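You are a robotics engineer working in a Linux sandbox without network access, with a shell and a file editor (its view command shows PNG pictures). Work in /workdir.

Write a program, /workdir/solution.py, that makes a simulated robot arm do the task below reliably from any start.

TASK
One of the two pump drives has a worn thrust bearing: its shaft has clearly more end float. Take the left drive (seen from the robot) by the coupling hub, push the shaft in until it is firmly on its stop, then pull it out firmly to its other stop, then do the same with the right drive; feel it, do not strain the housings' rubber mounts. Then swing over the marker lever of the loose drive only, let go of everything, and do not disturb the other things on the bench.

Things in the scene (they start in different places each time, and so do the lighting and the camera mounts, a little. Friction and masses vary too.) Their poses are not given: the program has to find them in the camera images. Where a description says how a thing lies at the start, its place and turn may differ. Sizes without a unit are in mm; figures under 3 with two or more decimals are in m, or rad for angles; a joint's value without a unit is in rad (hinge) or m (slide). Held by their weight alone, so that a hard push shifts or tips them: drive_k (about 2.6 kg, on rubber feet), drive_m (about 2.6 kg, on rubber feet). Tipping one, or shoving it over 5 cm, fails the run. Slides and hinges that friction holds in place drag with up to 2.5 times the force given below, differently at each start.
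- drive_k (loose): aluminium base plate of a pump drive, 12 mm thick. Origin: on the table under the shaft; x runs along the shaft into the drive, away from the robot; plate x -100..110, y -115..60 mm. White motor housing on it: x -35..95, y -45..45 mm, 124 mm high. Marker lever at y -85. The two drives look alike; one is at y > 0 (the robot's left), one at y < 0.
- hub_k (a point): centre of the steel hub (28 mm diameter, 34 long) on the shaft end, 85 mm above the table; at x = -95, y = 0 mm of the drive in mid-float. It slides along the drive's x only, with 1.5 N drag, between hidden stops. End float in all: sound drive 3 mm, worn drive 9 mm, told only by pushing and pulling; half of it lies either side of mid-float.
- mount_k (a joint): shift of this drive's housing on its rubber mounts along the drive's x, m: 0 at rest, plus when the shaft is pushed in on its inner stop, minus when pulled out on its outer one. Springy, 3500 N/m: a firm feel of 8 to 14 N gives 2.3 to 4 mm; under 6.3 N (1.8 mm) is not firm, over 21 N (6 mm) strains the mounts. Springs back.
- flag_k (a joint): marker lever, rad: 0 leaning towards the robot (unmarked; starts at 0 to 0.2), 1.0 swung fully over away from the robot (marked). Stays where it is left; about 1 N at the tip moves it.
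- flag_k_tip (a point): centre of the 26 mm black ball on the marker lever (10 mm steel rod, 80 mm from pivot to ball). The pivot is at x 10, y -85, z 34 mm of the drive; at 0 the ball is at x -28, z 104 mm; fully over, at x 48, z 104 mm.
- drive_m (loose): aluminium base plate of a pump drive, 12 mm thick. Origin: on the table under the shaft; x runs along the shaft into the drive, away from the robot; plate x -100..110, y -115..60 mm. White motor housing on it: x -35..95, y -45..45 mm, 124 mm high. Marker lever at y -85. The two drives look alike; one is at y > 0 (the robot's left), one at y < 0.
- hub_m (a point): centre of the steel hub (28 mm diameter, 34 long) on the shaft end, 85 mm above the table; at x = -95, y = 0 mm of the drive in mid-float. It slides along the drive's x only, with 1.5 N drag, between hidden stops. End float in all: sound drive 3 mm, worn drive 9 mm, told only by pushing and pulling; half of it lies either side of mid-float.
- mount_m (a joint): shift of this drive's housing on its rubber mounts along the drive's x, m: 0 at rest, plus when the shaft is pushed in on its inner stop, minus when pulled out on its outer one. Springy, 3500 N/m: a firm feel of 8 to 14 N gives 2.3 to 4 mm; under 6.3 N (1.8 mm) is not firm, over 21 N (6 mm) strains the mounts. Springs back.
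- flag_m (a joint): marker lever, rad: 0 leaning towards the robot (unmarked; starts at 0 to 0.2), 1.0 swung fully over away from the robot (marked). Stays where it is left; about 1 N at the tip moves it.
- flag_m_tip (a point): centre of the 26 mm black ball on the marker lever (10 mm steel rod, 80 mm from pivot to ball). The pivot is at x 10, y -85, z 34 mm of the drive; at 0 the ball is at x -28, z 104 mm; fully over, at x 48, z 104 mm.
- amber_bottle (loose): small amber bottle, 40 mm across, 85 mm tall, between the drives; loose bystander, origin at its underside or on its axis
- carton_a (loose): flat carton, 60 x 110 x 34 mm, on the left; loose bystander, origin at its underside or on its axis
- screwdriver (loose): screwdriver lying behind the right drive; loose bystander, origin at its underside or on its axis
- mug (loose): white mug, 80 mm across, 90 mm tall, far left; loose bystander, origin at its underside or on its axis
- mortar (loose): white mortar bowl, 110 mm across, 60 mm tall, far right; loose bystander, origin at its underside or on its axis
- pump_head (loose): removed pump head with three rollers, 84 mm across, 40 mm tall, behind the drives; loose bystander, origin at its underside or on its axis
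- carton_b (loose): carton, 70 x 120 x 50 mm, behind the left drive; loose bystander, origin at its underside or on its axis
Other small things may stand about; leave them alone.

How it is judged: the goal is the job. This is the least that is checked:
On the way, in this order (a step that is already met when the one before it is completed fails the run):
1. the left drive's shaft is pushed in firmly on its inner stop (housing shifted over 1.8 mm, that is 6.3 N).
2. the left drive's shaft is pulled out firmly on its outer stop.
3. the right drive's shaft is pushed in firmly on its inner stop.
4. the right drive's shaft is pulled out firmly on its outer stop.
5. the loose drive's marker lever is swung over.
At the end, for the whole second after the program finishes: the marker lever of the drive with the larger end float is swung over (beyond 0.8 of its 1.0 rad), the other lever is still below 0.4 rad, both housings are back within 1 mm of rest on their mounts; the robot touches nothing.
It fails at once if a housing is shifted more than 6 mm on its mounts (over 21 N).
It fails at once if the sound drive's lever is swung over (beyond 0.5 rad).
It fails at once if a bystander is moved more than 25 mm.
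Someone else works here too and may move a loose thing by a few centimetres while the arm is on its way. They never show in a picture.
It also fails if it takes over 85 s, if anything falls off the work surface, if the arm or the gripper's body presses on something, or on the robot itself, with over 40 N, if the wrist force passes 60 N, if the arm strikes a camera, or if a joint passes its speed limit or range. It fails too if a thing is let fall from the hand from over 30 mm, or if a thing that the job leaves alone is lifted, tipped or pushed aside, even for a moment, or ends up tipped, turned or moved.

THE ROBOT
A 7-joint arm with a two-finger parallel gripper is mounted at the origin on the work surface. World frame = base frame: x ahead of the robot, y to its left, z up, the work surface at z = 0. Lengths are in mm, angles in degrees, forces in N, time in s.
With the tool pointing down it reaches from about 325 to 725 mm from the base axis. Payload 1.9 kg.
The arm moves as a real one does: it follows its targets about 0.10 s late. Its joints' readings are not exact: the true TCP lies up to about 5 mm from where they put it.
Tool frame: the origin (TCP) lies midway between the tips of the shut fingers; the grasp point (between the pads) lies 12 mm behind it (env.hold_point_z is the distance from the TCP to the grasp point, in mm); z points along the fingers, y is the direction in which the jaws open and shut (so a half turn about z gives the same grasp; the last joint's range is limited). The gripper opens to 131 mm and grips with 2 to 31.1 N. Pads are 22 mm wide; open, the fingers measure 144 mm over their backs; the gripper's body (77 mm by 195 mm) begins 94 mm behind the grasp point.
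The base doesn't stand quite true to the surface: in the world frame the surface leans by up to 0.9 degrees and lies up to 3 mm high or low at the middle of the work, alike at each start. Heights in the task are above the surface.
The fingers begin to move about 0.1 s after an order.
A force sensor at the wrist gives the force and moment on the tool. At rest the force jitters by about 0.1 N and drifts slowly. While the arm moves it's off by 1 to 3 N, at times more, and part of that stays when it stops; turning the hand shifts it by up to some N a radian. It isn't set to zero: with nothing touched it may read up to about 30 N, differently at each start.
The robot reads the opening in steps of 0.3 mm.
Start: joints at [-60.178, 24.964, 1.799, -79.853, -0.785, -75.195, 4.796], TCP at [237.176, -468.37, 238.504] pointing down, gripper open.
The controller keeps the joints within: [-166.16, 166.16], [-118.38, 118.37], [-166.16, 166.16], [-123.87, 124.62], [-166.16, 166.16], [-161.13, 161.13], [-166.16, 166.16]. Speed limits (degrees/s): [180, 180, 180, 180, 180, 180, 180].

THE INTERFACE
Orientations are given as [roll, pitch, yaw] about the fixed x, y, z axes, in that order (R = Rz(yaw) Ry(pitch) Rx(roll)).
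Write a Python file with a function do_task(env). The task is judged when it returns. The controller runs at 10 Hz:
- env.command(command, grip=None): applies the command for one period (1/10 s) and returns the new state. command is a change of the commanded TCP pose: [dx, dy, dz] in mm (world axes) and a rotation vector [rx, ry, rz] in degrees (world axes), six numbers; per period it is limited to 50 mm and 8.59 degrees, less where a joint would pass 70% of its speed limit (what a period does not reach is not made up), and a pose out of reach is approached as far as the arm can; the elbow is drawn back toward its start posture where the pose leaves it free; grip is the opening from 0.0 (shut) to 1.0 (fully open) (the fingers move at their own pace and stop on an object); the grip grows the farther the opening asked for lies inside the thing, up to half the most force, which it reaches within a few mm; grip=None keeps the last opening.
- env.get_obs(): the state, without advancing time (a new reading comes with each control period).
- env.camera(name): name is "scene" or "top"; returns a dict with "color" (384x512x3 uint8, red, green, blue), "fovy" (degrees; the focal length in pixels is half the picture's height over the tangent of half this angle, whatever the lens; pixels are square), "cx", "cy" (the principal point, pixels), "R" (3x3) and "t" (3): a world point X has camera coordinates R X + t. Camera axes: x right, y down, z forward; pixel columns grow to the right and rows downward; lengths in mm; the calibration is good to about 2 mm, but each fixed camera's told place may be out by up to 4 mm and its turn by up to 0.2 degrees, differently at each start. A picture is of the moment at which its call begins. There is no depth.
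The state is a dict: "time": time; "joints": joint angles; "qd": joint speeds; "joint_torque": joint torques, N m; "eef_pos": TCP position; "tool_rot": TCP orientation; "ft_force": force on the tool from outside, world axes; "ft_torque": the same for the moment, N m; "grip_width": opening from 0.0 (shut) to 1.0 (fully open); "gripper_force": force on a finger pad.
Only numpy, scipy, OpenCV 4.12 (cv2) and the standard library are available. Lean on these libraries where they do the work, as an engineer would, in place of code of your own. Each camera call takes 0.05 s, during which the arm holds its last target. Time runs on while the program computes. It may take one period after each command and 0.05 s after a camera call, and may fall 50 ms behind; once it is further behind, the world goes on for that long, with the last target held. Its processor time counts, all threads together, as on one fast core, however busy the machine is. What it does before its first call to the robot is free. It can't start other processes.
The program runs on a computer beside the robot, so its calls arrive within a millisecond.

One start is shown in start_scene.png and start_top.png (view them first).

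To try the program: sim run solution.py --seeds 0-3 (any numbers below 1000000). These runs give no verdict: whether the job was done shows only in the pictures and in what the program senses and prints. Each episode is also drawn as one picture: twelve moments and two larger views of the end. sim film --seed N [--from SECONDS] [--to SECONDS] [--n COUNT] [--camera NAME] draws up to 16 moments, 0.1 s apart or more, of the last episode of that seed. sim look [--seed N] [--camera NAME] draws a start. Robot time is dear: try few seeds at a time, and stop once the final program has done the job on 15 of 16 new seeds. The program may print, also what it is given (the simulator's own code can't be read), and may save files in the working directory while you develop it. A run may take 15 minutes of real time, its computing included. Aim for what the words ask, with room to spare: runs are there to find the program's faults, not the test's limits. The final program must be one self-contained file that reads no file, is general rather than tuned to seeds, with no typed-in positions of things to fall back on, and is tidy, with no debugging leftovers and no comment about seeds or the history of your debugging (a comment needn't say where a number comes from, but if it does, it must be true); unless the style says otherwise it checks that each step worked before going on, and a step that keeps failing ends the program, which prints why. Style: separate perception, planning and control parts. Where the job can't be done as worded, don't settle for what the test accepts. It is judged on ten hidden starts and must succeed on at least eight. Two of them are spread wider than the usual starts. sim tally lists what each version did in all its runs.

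View /workdir/start_scene.png

View /workdir/start_top.png

```bash
cd /workdir; ls -la; sim --help; sim run --help; sim look --help; sim film --help; nproc; python3 -c "import cv2,scipy,numpy;print(cv2.__version__,scipy.__version__,numpy.__version__)"
```

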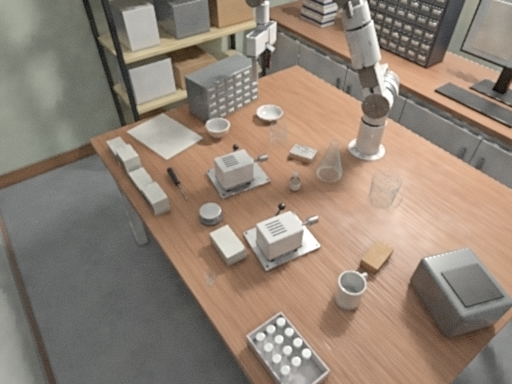

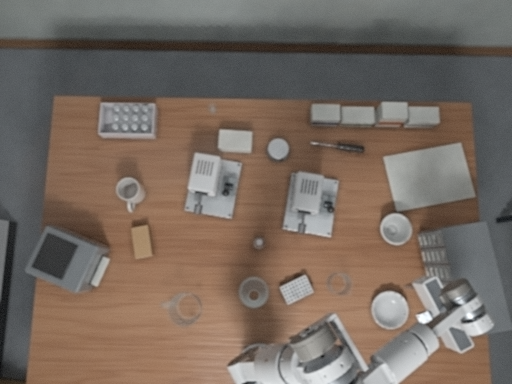

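```text
total 568
drwxr-xr-x  3 agent agent   4096 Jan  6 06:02 .
drwxr-xr-x 23 root  root    4096 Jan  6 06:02 ..
drwxr-xr-x  2 agent agent   4096 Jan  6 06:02 pics
-rw-r--r--  1 agent agent 304561 Jan  1  1970 start_scene.png
-rw-r--r--  1 agent agent 259965 Jan  1  1970 start_top.png
usage: sim [-h] {run,look,film,tally} ...

positional arguments:
  {run,look,film,tally}

options:
  -h, --help            show this help message and exit
usage: sim run [-h] [--seeds SEEDS] [--film] program

positional arguments:
  program

options:
  -h, --help     show this help message and exit
  --seeds SEEDS
  --film
usage: sim look [-h] [--seed SEED] [--camera CAMERA]

options:
  -h, --help       show this help message and exit
  --seed SEED
  --camera CAMERA
usage: sim film [-h] [--seed SEED] [--from START] [--to STOP] [--n N]
                [--camera CAMERA]

options:
  -h, --help       show this help message and exit
  --seed SEED
  --from START
  --to STOP
  --n N
  --camera CAMERA
4
4.12.0 1.16.1 2.3.5
```

```bash
cd /workdir; mkdir -p data; cat > probe.py <<'E'
import numpy as np, pickle, os, time
def do_task(env):
    o=env.get_obs()
    d={'obs':o,'cams':{n:[env.camera(n) for _ in range(3)] for n in ('scene','top')}}
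    print(o, env.hold_point_z, [a for a in dir(env) if not a.startswith('_')])
    for n in d['cams']: print({k:v for k,v in d['cams'][n][0].items() if k!='color'})
    pickle.dump(d,open('/workdir/data/p_%d.pkl'%time.time_ns(),'wb'))
E
time sim run probe.py --seeds 0-1; ls data pics
```

```text
seed 0: ran (1.6 s)
  peaks (forces smoothed over 0.04 s; joint_speed as a share of its limit): {'wrist_N': 0.21, 'joint_speed': 0.0}
  printed:
    {'time': 0.0, 'joints': array([-60.16831345,  25.48032606,   1.88160588, -80.21581813,
            -0.67620669, -75.1986667 ,   4.79581856]), 'qd': array([-0.07135302, -0.57830663, -0.20877501,  0.28309577, -0.12690032,
            0.03805422,  0.00592498]), 'joint_torque': array([-2.71501390e-01, -2.39597549e+01, -1.68613683e+00,  8.84364115e+00,
           -6.47342351e-01,  2.67427285e-02,  4.28025881e-03]), 'eef_pos': array([ 236.83535552, -465.03073494,  231.50114798]), 'tool_rot': array([-179.91590142,    0.89141721,  -63.08076093]), 'ft_force': array([  7.7995512 ,  15.25429625, -25.56775799]), 'ft_torque': array([ 0.46356677, -0.03049016,  0.12101109]), 'gripper_force': 0.0, 'grip_width': 1.0008001828989483} 11.5 ['IKError', 'camera', 'command', 'get_obs', 'hold_point_z']
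    {'fovy': 55.15930679483485, 'cx': 259.32209266932716, 'cy': 196.70078427586776, 'R': array([[-0.81300585,  0.58210283,  0.01333335],
           [ 0.42129688,  0.60391099, -0.67660953],
           [-0.40190848, -0.54447021, -0.73622128]]), 't': array([ 465.44968165, -216.52330987, 1637.44704158])}
    {'fovy': 48.322153464744915, 'cx': 254.16744611169338, 'cy': 190.45762795858246, 'R': array([[-0.00587736, -0.99989919, -0.01292535],
           [-0.98601196,  0.00794782, -0.16648495],
           [ 0.16657089,  0.01176605, -0.98595928]]), 't': array([  20.14024695,  617.07682095, 1476.07924111])}
seed 1: ran (1.6 s)
  peaks (forces smoothed over 0.04 s; joint_speed as a share of its limit): {'wrist_N': 0.21, 'joint_speed': 0.0}
  printed:
    {'time': 0.0, 'joints': array([-60.16823203,  25.48040068,   1.88149233, -80.21589917,
            -0.67618369, -75.19845134,   4.79565762]), 'qd': array([-0.06433754, -0.56048981, -0.11724439,  0.32459903, -0.12087818,
            0.00163838,  0.0196696 ]), 'joint_torque': array([-2.70891679e-01, -2.39552180e+01, -1.68395581e+00,  8.84904174e+00,
           -6.43301003e-01,  2.84851882e-02,  4.20922429e-03]), 'eef_pos': array([ 236.835504  , -465.03114086,  231.50005171]), 'tool_rot': array([-179.91591795,    0.89135704,  -63.08062702]), 'ft_force': array([  2.34443201, -14.35445191,  -6.58792206]), 'ft_torque': array([ 0.0359415 , -0.00222871, -0.00117506]), 'gripper_force': 0.0, 'grip_width': 1.0008001828989483} 11.5 ['IKError', 'camera', 'command', 'get_obs', 'hold_point_z']
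    {'fovy': 55.15930679483485, 'cx': 259.32209266932716, 'cy': 196.70078427586776, 'R': array([[-0.80000088,  0.59988245,  0.01181716],
           [ 0.43325191,  0.59118416, -0.6802897 ],
           [-0.41507997, -0.53911255, -0.73284806]]), 't': array([ 455.60996392, -227.52462066, 1607.08701845])}
    {'fovy': 48.322153464744915, 'cx': 254.16744611169338, 'cy': 190.45762795858246, 'R': array([[-0.02029548, -0.99965362, -0.01675519],
           [-0.98493735,  0.02286941, -0.17139256],
           [ 0.17171637,  0.01302432, -0.98506033]]), 't': array([  40.57636442,  612.4477584 , 1498.48960543])}
2 run
data:
p_1799215392136002620.pkl
p_1799215392179841668.pkl

pics:

real	0m15.258s
user	0m0.059s
sys	0m0.021s
```

```bash
cd /workdir; sed -i '/print/d' probe.py; sim run probe.py --seeds 2-15 | tail -2; cat > v.py <<'E'
import pickle,glob,cv2,numpy as np
fs=sorted(glob.glob('data/p_*.pkl'))
D=[pickle.load(open(f,'rb')) for f in fs]
def crop(c,P,w,h,s):
    p=c['R']@P+c['t'];f=192/np.tan(np.radians(c['fovy']/2));u=int(f*p[0]/p[2]+c['cx']);v=int(f*p[1]/p[2]+c['cy'])
    return cv2.resize(c['color'][v-h:v+h,u-w:u+w,::-1],None,fx=s,fy=s,interpolation=cv2.INTER_CUBIC)
for n in ('top','scene'):
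    cv2.imwrite(n+'_z.png',crop(D[0]['cams'][n][0],np.array([600,0,50]),110,80,6))
    ims=[crop(d['cams'][n][0],np.array([550,0,50]),125,90,2) for d in D]
    cv2.imwrite(n+'_all.png',np.vstack([np.hstack(ims[i:i+4]) for i in range(0,16,4)]))
    c=D[0]['cams'][n]; print(np.std(c[0]['color'].astype(float)-c[1]['color']), -c[0]['R'].T@c[0]['t'])
E
python3 v.py
```

View /workdir/top_z.png

View /workdir/scene_z.png

View /workdir/top_all.png

View /workdir/scene_all.png

```text
  peaks (forces smoothed over 0.04 s; joint_speed as a share of its limit): {'wrist_N': 0.21, 'joint_speed': 0.0}
14 run
2.848054411751829 [ 346.73099332    7.03918038 1581.75151776]
3.552867198233902 [1130.13347727  727.59731286 1017.58392822]
```

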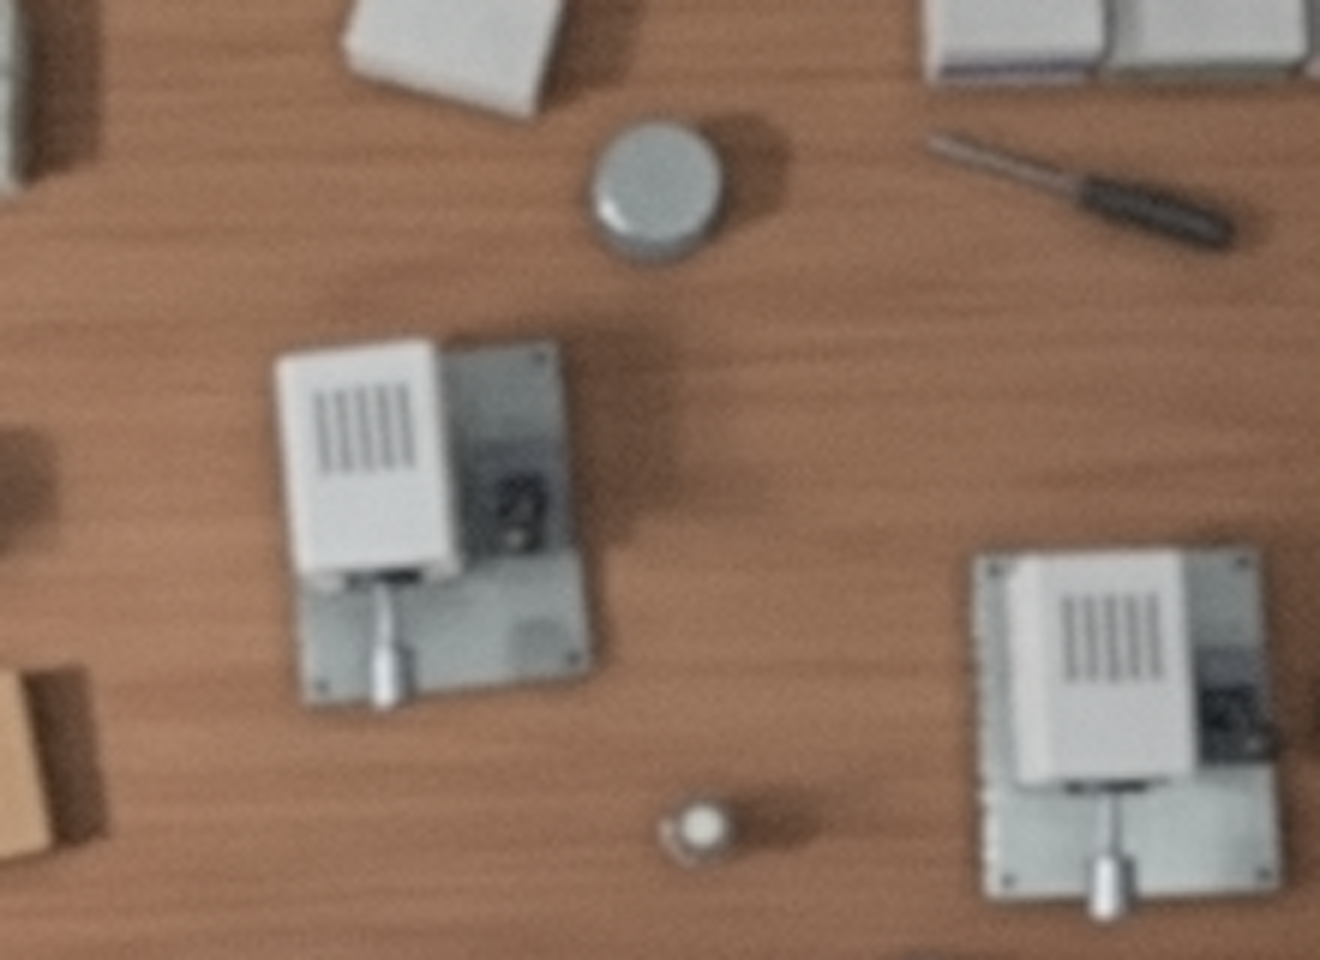

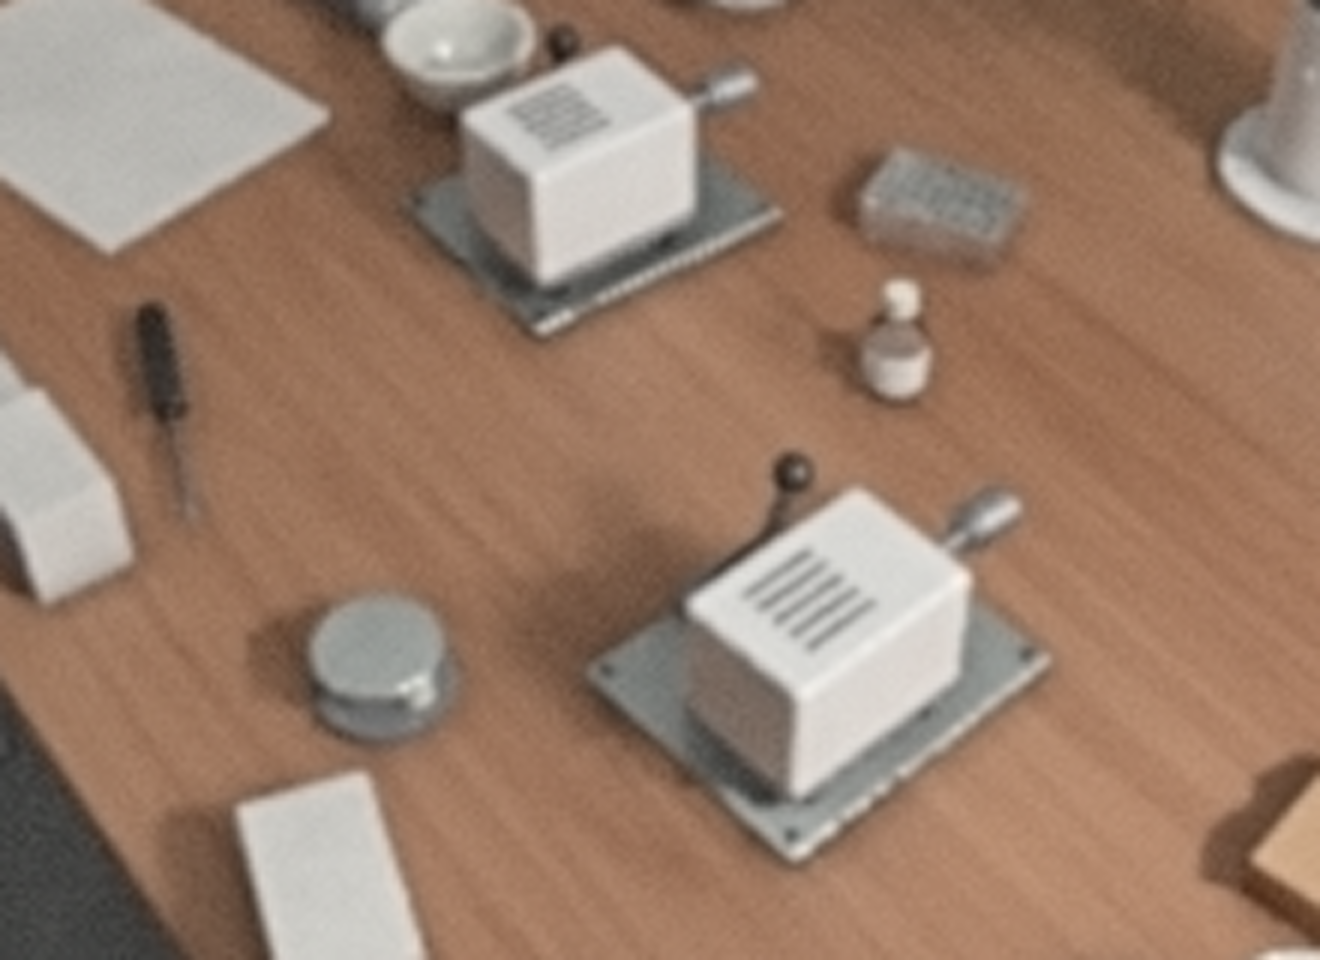

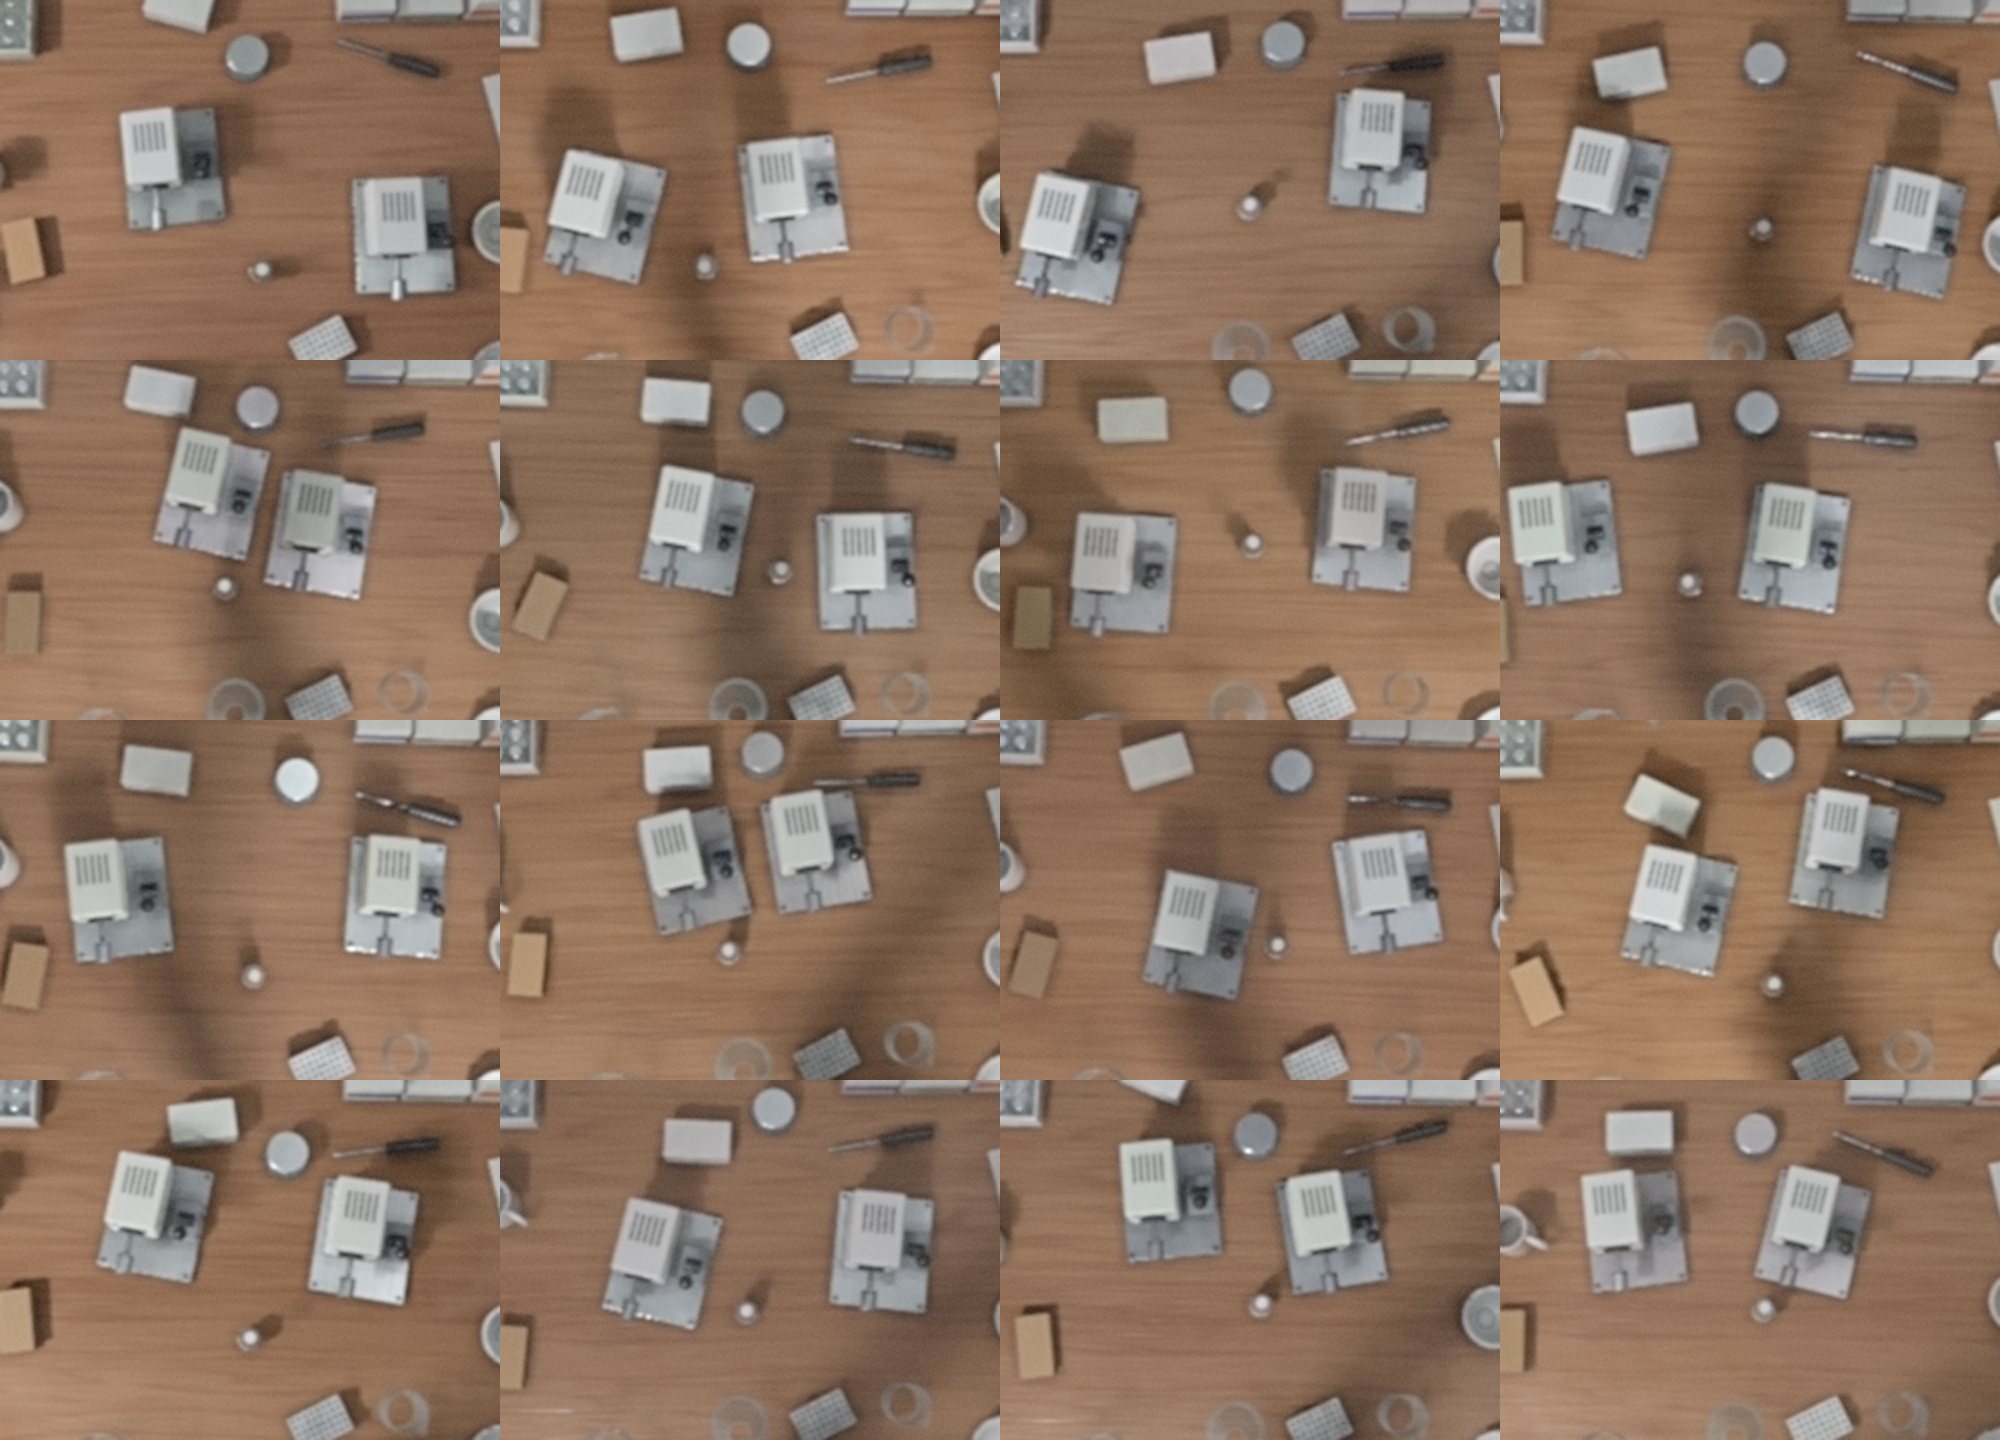

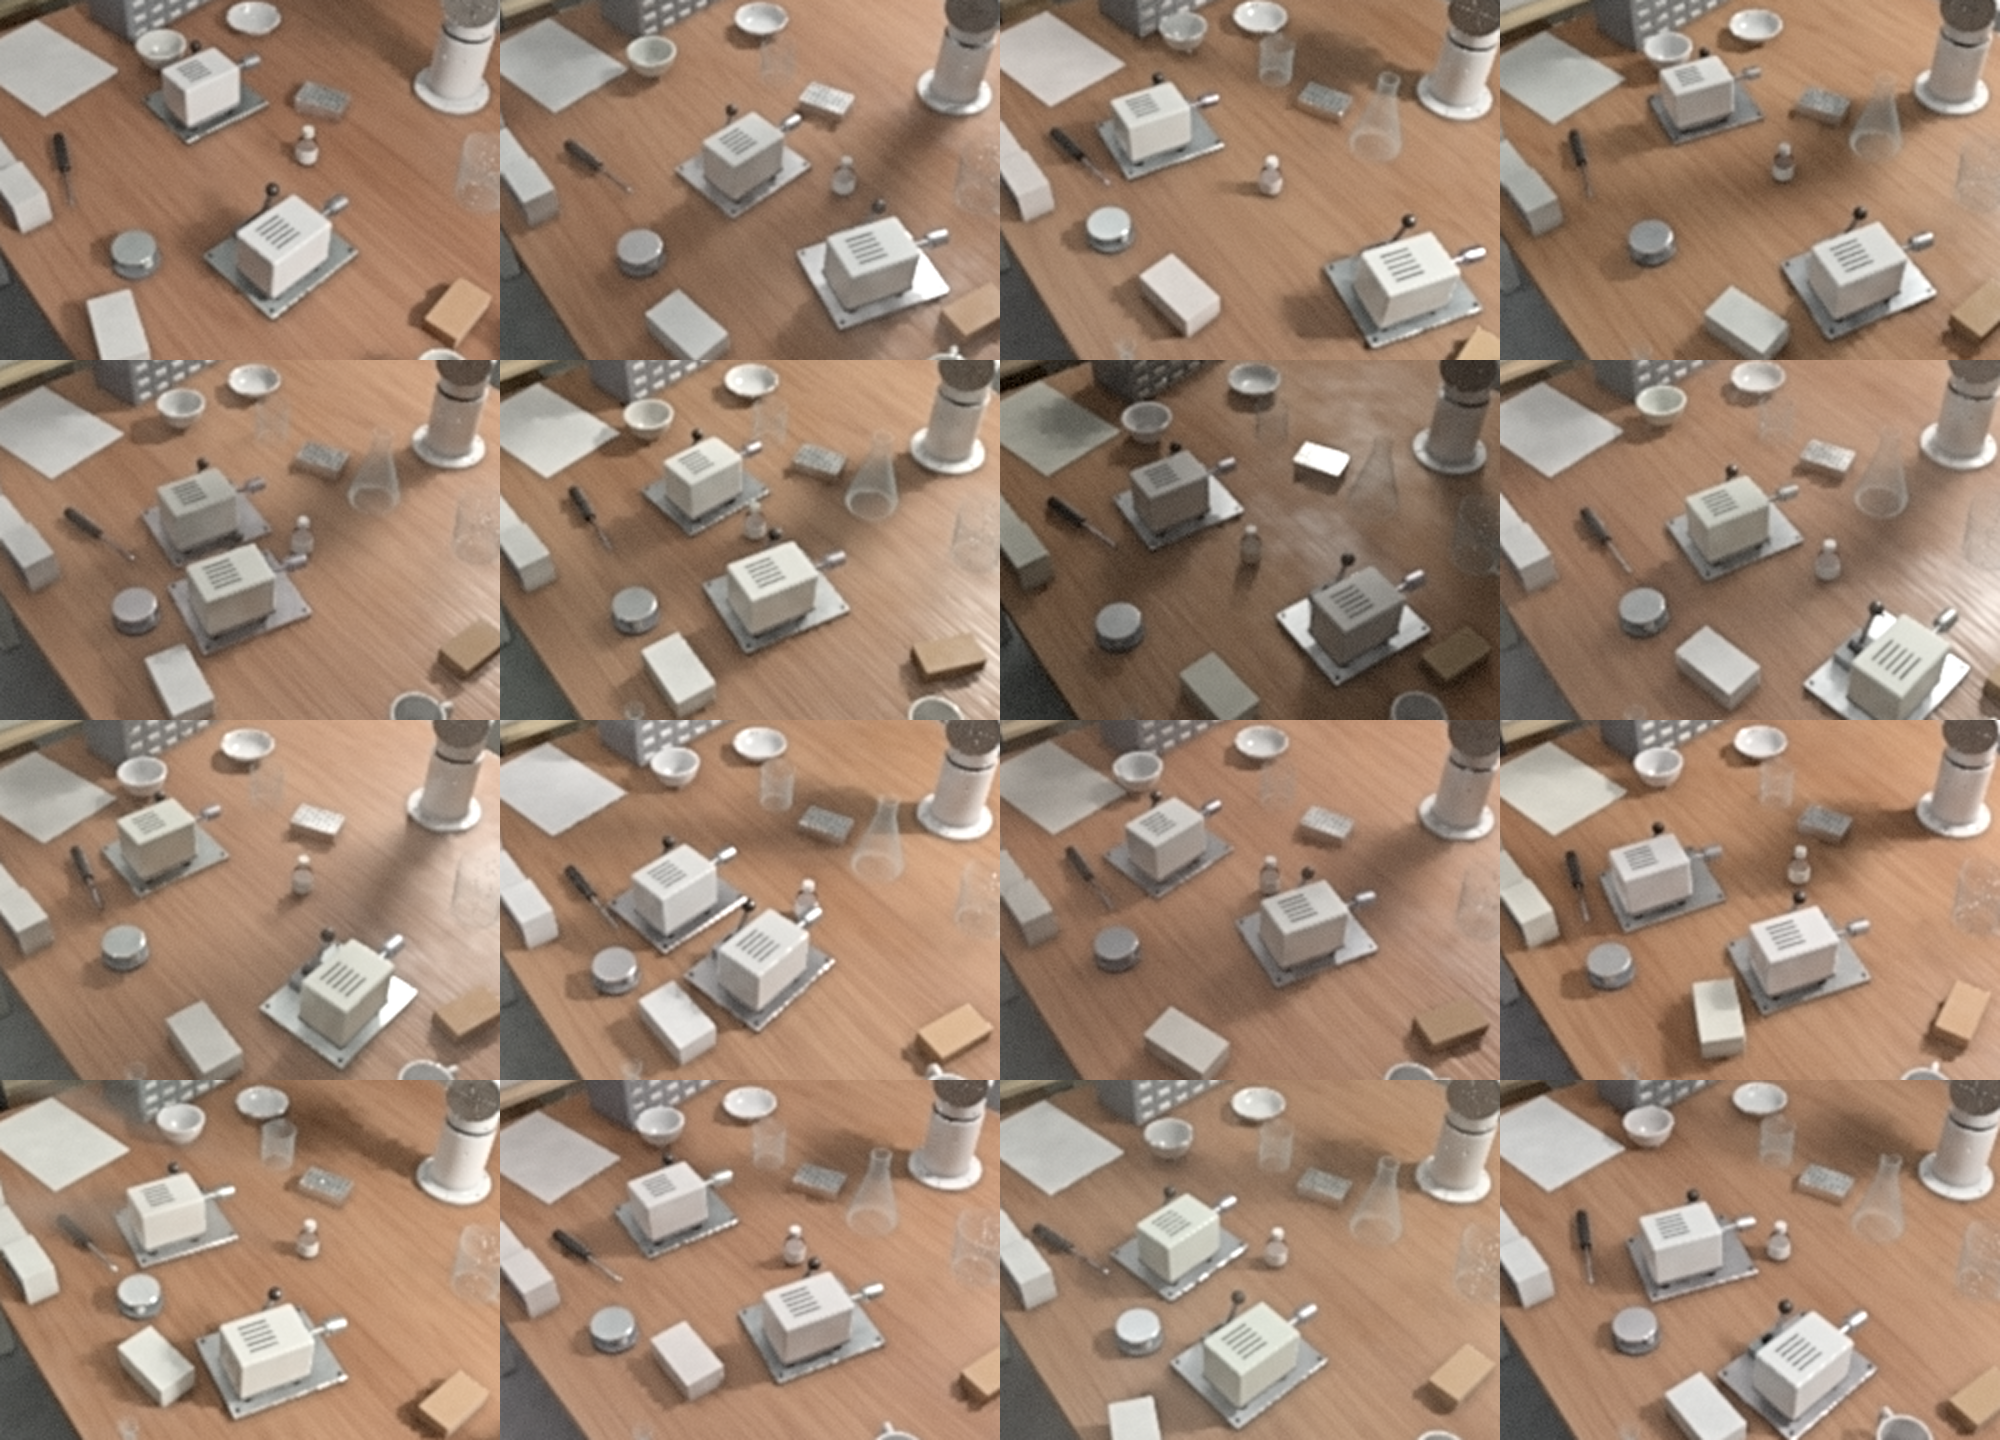

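```bash
cd /workdir; cat > perc.py <<'E'
import cv2
import numpy as np
from scipy.optimize import least_squares
from scipy.ndimage import map_coordinates

PLATE = np.array([[-100., -115., 0.], [110., 60., 12.]])
HOUSING = np.array([[-35., -45., 24.], [95., 45., 124.]])

def rot_z(a):
    c, s = np.cos(a), np.sin(a)
    return np.array([[c, -s, 0.], [s, c, 0.], [0., 0., 1.]])

def to_world(pose, p):
    return np.asarray(p, float) @ rot_z(pose[2]).T + [pose[0], pose[1], 0.]

class View:
    def __init__(self, shots):
        s = shots[0]
        self.image = np.mean([k["color"] for k in shots], axis=0).astype(np.float32)
        self.R, self.t = np.array(s["R"]), np.array(s["t"])
        self.f = self.image.shape[0] / 2 / np.tan(np.radians(s["fovy"]) / 2)
        self.c = np.array([s["cx"], s["cy"]])
        self.eye = -self.R.T @ self.t
    def project(self, p):
        q = p @ self.R.T + self.t
        return self.f * q[..., :2] / q[..., 2:] + self.c
    def sample(self, uv):
        uv = uv.astype(np.float32)
        return cv2.remap(self.image, uv[..., 0], uv[..., 1], cv2.INTER_LINEAR, borderMode=cv2.BORDER_REPLICATE)

def coarse(top):
    cell=4.
    xs=np.arange(200,950,cell); ys=np.arange(-650,650,cell)
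    g=np.stack([*np.meshgrid(xs,ys,indexing='ij'),np.full((len(xs),len(ys)),12.)],-1)
    im=top.sample(top.project(g))
    warm=(im[...,0]-im[...,2])/(im.sum(-1)+30)
    wood=np.median(warm)
    grey=np.clip((0.75-warm/wood)/0.4,0,1).astype(np.float32)
    k=np.arange(-48,49)*cell
    kx,ky=np.meshgrid(k,k,indexing='ij')
    yaws=np.radians(np.arange(-45,46,3))
    sc=[]
    for a in yaws:
        u=np.cos(a)*kx+np.sin(a)*ky; v=-np.sin(a)*kx+np.cos(a)*ky
        d=np.maximum(np.abs(u-5)-105,np.abs(v+27.5)-87.5)
        t=(d<0)/np.sum(d<0)*.5+((d<0)&(d>-16))/np.sum((d<0)&(d>-16))*.5-((d>0)&(d<16))/np.sum((d>0)&(d<16))
        sc.append(cv2.filter2D(grey,-1,t.astype(np.float32),borderType=cv2.BORDER_CONSTANT))
    sc=np.array(sc); best=sc.max(0); arg=sc.argmax(0); out=[]
    for _ in range(4):
        i,j=np.unravel_index(best.argmax(),best.shape)
        out.append((best[i,j],np.array([xs[i],ys[j],yaws[arg[i,j]]])))
        best[np.hypot(g[...,0]-xs[i],g[...,1]-ys[j])<120]=-1
    return out
E
cat > t1.py <<'E'
from perc import *
import pickle,glob,time
D=[pickle.load(open(f,'rb')) for f in sorted(glob.glob('data/p_*.pkl'))]
for d in D:
    t=time.time();o=coarse(View(d['cams']['top']))
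    print(' | '.join('%.2f %4.0f %4.0f %3.0f'%(s,p[0],p[1],np.degrees(p[2])) for s,p in o),'%.2f'%(time.time()-t))
v=View(D[3]['cams']['top']);w=View(D[3]['cams']['scene'])
cv2.imwrite('a.png',cv2.resize(np.hstack([v.image,w.image])[...,::-1],None,fx=2,fy=2,interpolation=cv2.INTER_CUBIC))
# straightness of far table edge
for d in D[:4]:
    im=View(d['cams']['top']).image; wm=im[...,0]-im[...,2]
    us=np.arange(70,460,10);vs=[]
    for u in us:
        p=np.diff(wm[70:125,u-4:u+5].mean(1));i=p.argmax();j=np.arange(max(i-2,0),min(i+3,len(p)));vs.append(70.5+(p[j]*j).sum()/p[j].sum())
    print(np.round(vs-np.polyval(np.polyfit(us,vs,1),us),1))
E
python3 t1.py
```

View /workdir/a.png

```text
0.82  448 -246   0 | 0.73  576  174   6 | 0.70  648 -518  12 | 0.47  836  518   0 0.31
0.77  516  -46   6 | 0.68  496  294 -15 | 0.65  656 -522  12 | 0.48  840  510   0 0.26
0.74  604 -210  -6 | 0.73  648 -522  12 | 0.65  460  342 -15 | 0.47  372 -538   0 0.25
0.79  468 -262 -12 | 0.74  656 -526  12 | 0.70  532  286 -12 | 0.48  840  510   0 0.26
0.75  568  -98  -9 | 0.75  640  102 -12 | 0.70  648 -522  12 | 0.49  840  514   0 0.28
0.79  504 -182   0 | 0.74  572  130  -9 | 0.68  656 -526  12 | 0.49  840  510   0 0.26
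0.77  576 -178  -6 | 0.73  492  262   0 | 0.68  652 -526  12 | 0.47  840  510   0 0.24
0.74  544  -50  -9 | 0.71  656 -522  12 | 0.60  540  362   6 | 0.50  840  510   0 0.24
0.73  564 -234  -3 | 0.70  652 -530  12 | 0.68  544  270   9 | 0.48  840  506   0 0.25
0.76  608  134  12 | 0.72  640  -94   6 | 0.71  656 -522  12 | 0.48  840  514   0 0.22
0.79  496  118  -9 | 0.77  572 -226   9 | 0.61  652 -522  12 | 0.49  840  514   0 0.25
0.76  544  166 -12 | 0.75  648 -526  12 | 0.74  640 -146  -9 | 0.48  836  514   0 0.30
0.75  592 -178  -9 | 0.70  652 -518  12 | 0.67  636  206 -12 | 0.49  840  514   0 0.30
0.73  560  194 -15 | 0.72  568 -210  -6 | 0.70  660 -522  12 | 0.48  840  518   0 0.27
0.77  608 -118   9 | 0.74  656  182   6 | 0.71  652 -522  12 | 0.47  836  518   0 0.27
0.76  612  -86 -12 | 0.72  600  246   9 | 0.64  652 -522  12 | 0.48  840  518   0 0.23
[ 0.7  0.7  0.8  0.7  0.2  0.2  0.2  0.2  0.3  0.5  0.5 -0.2 -0.2 -0.1
 -0.8 -2.  -1.  -0.6 -0.6 -0.6 -1.2 -1.2 -1.1 -1.1 -2.  -2.  -2.1 -1.7
 -1.7 -1.7 -2.4 17.5 17.5 -3.  -2.7 -2.6 -2.7 -2.5 -2.5]
[ 1.4  1.2  1.1  0.9  0.7  0.6  0.4  0.3  0.2  0.2  0.  -0.1 -0.2 -0.3
 -0.5 -1.2 -0.7 -0.8 -1.6 -1.1 -1.3 -2.  -2.2 -2.3 -2.7 -3.  -3.1 -3.
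 -3.1 -3.2 -3.3 16.6 16.4 17.1 -4.1 -4.3 -4.3 -4.2 -4.3]
[ 1.5  1.3  1.1  0.8  0.6  0.5  0.2 -0.1 -0.2 -0.2 -0.5 -1.3 -1.5 -1.7
 -1.9 -2.1 -2.3 -2.4 -2.6 -2.8 -3.  -3.2 -3.4 -3.6 -4.6 20.1 19.6 -4.5
 -5.2 -5.  -5.7 14.1 13.8 18.2 -6.6 -6.8 -6.8 -6.8 -7.1]
[ 0.7  0.5  1.   0.6  0.4  0.2  0.1  0.3  0.1 -0.  -0.2  0.2 -0.1 -0.3
 -0.6 -0.7 -0.4 -0.6 -0.8 -1.1 -1.3 -0.9 -1.1 -1.3 -1.7 -1.9 -1.9 -1.7
 -1.9 -1.5 -1.8 16.4 16.1 -2.7 -2.6 -2.4 -2.5 -2.6 -2.2]
[ WARN:0@5.531] global loadsave.cpp:1063 imwrite_ Unsupported depth image for selected encoder is fallbacked to CV_8U.
```

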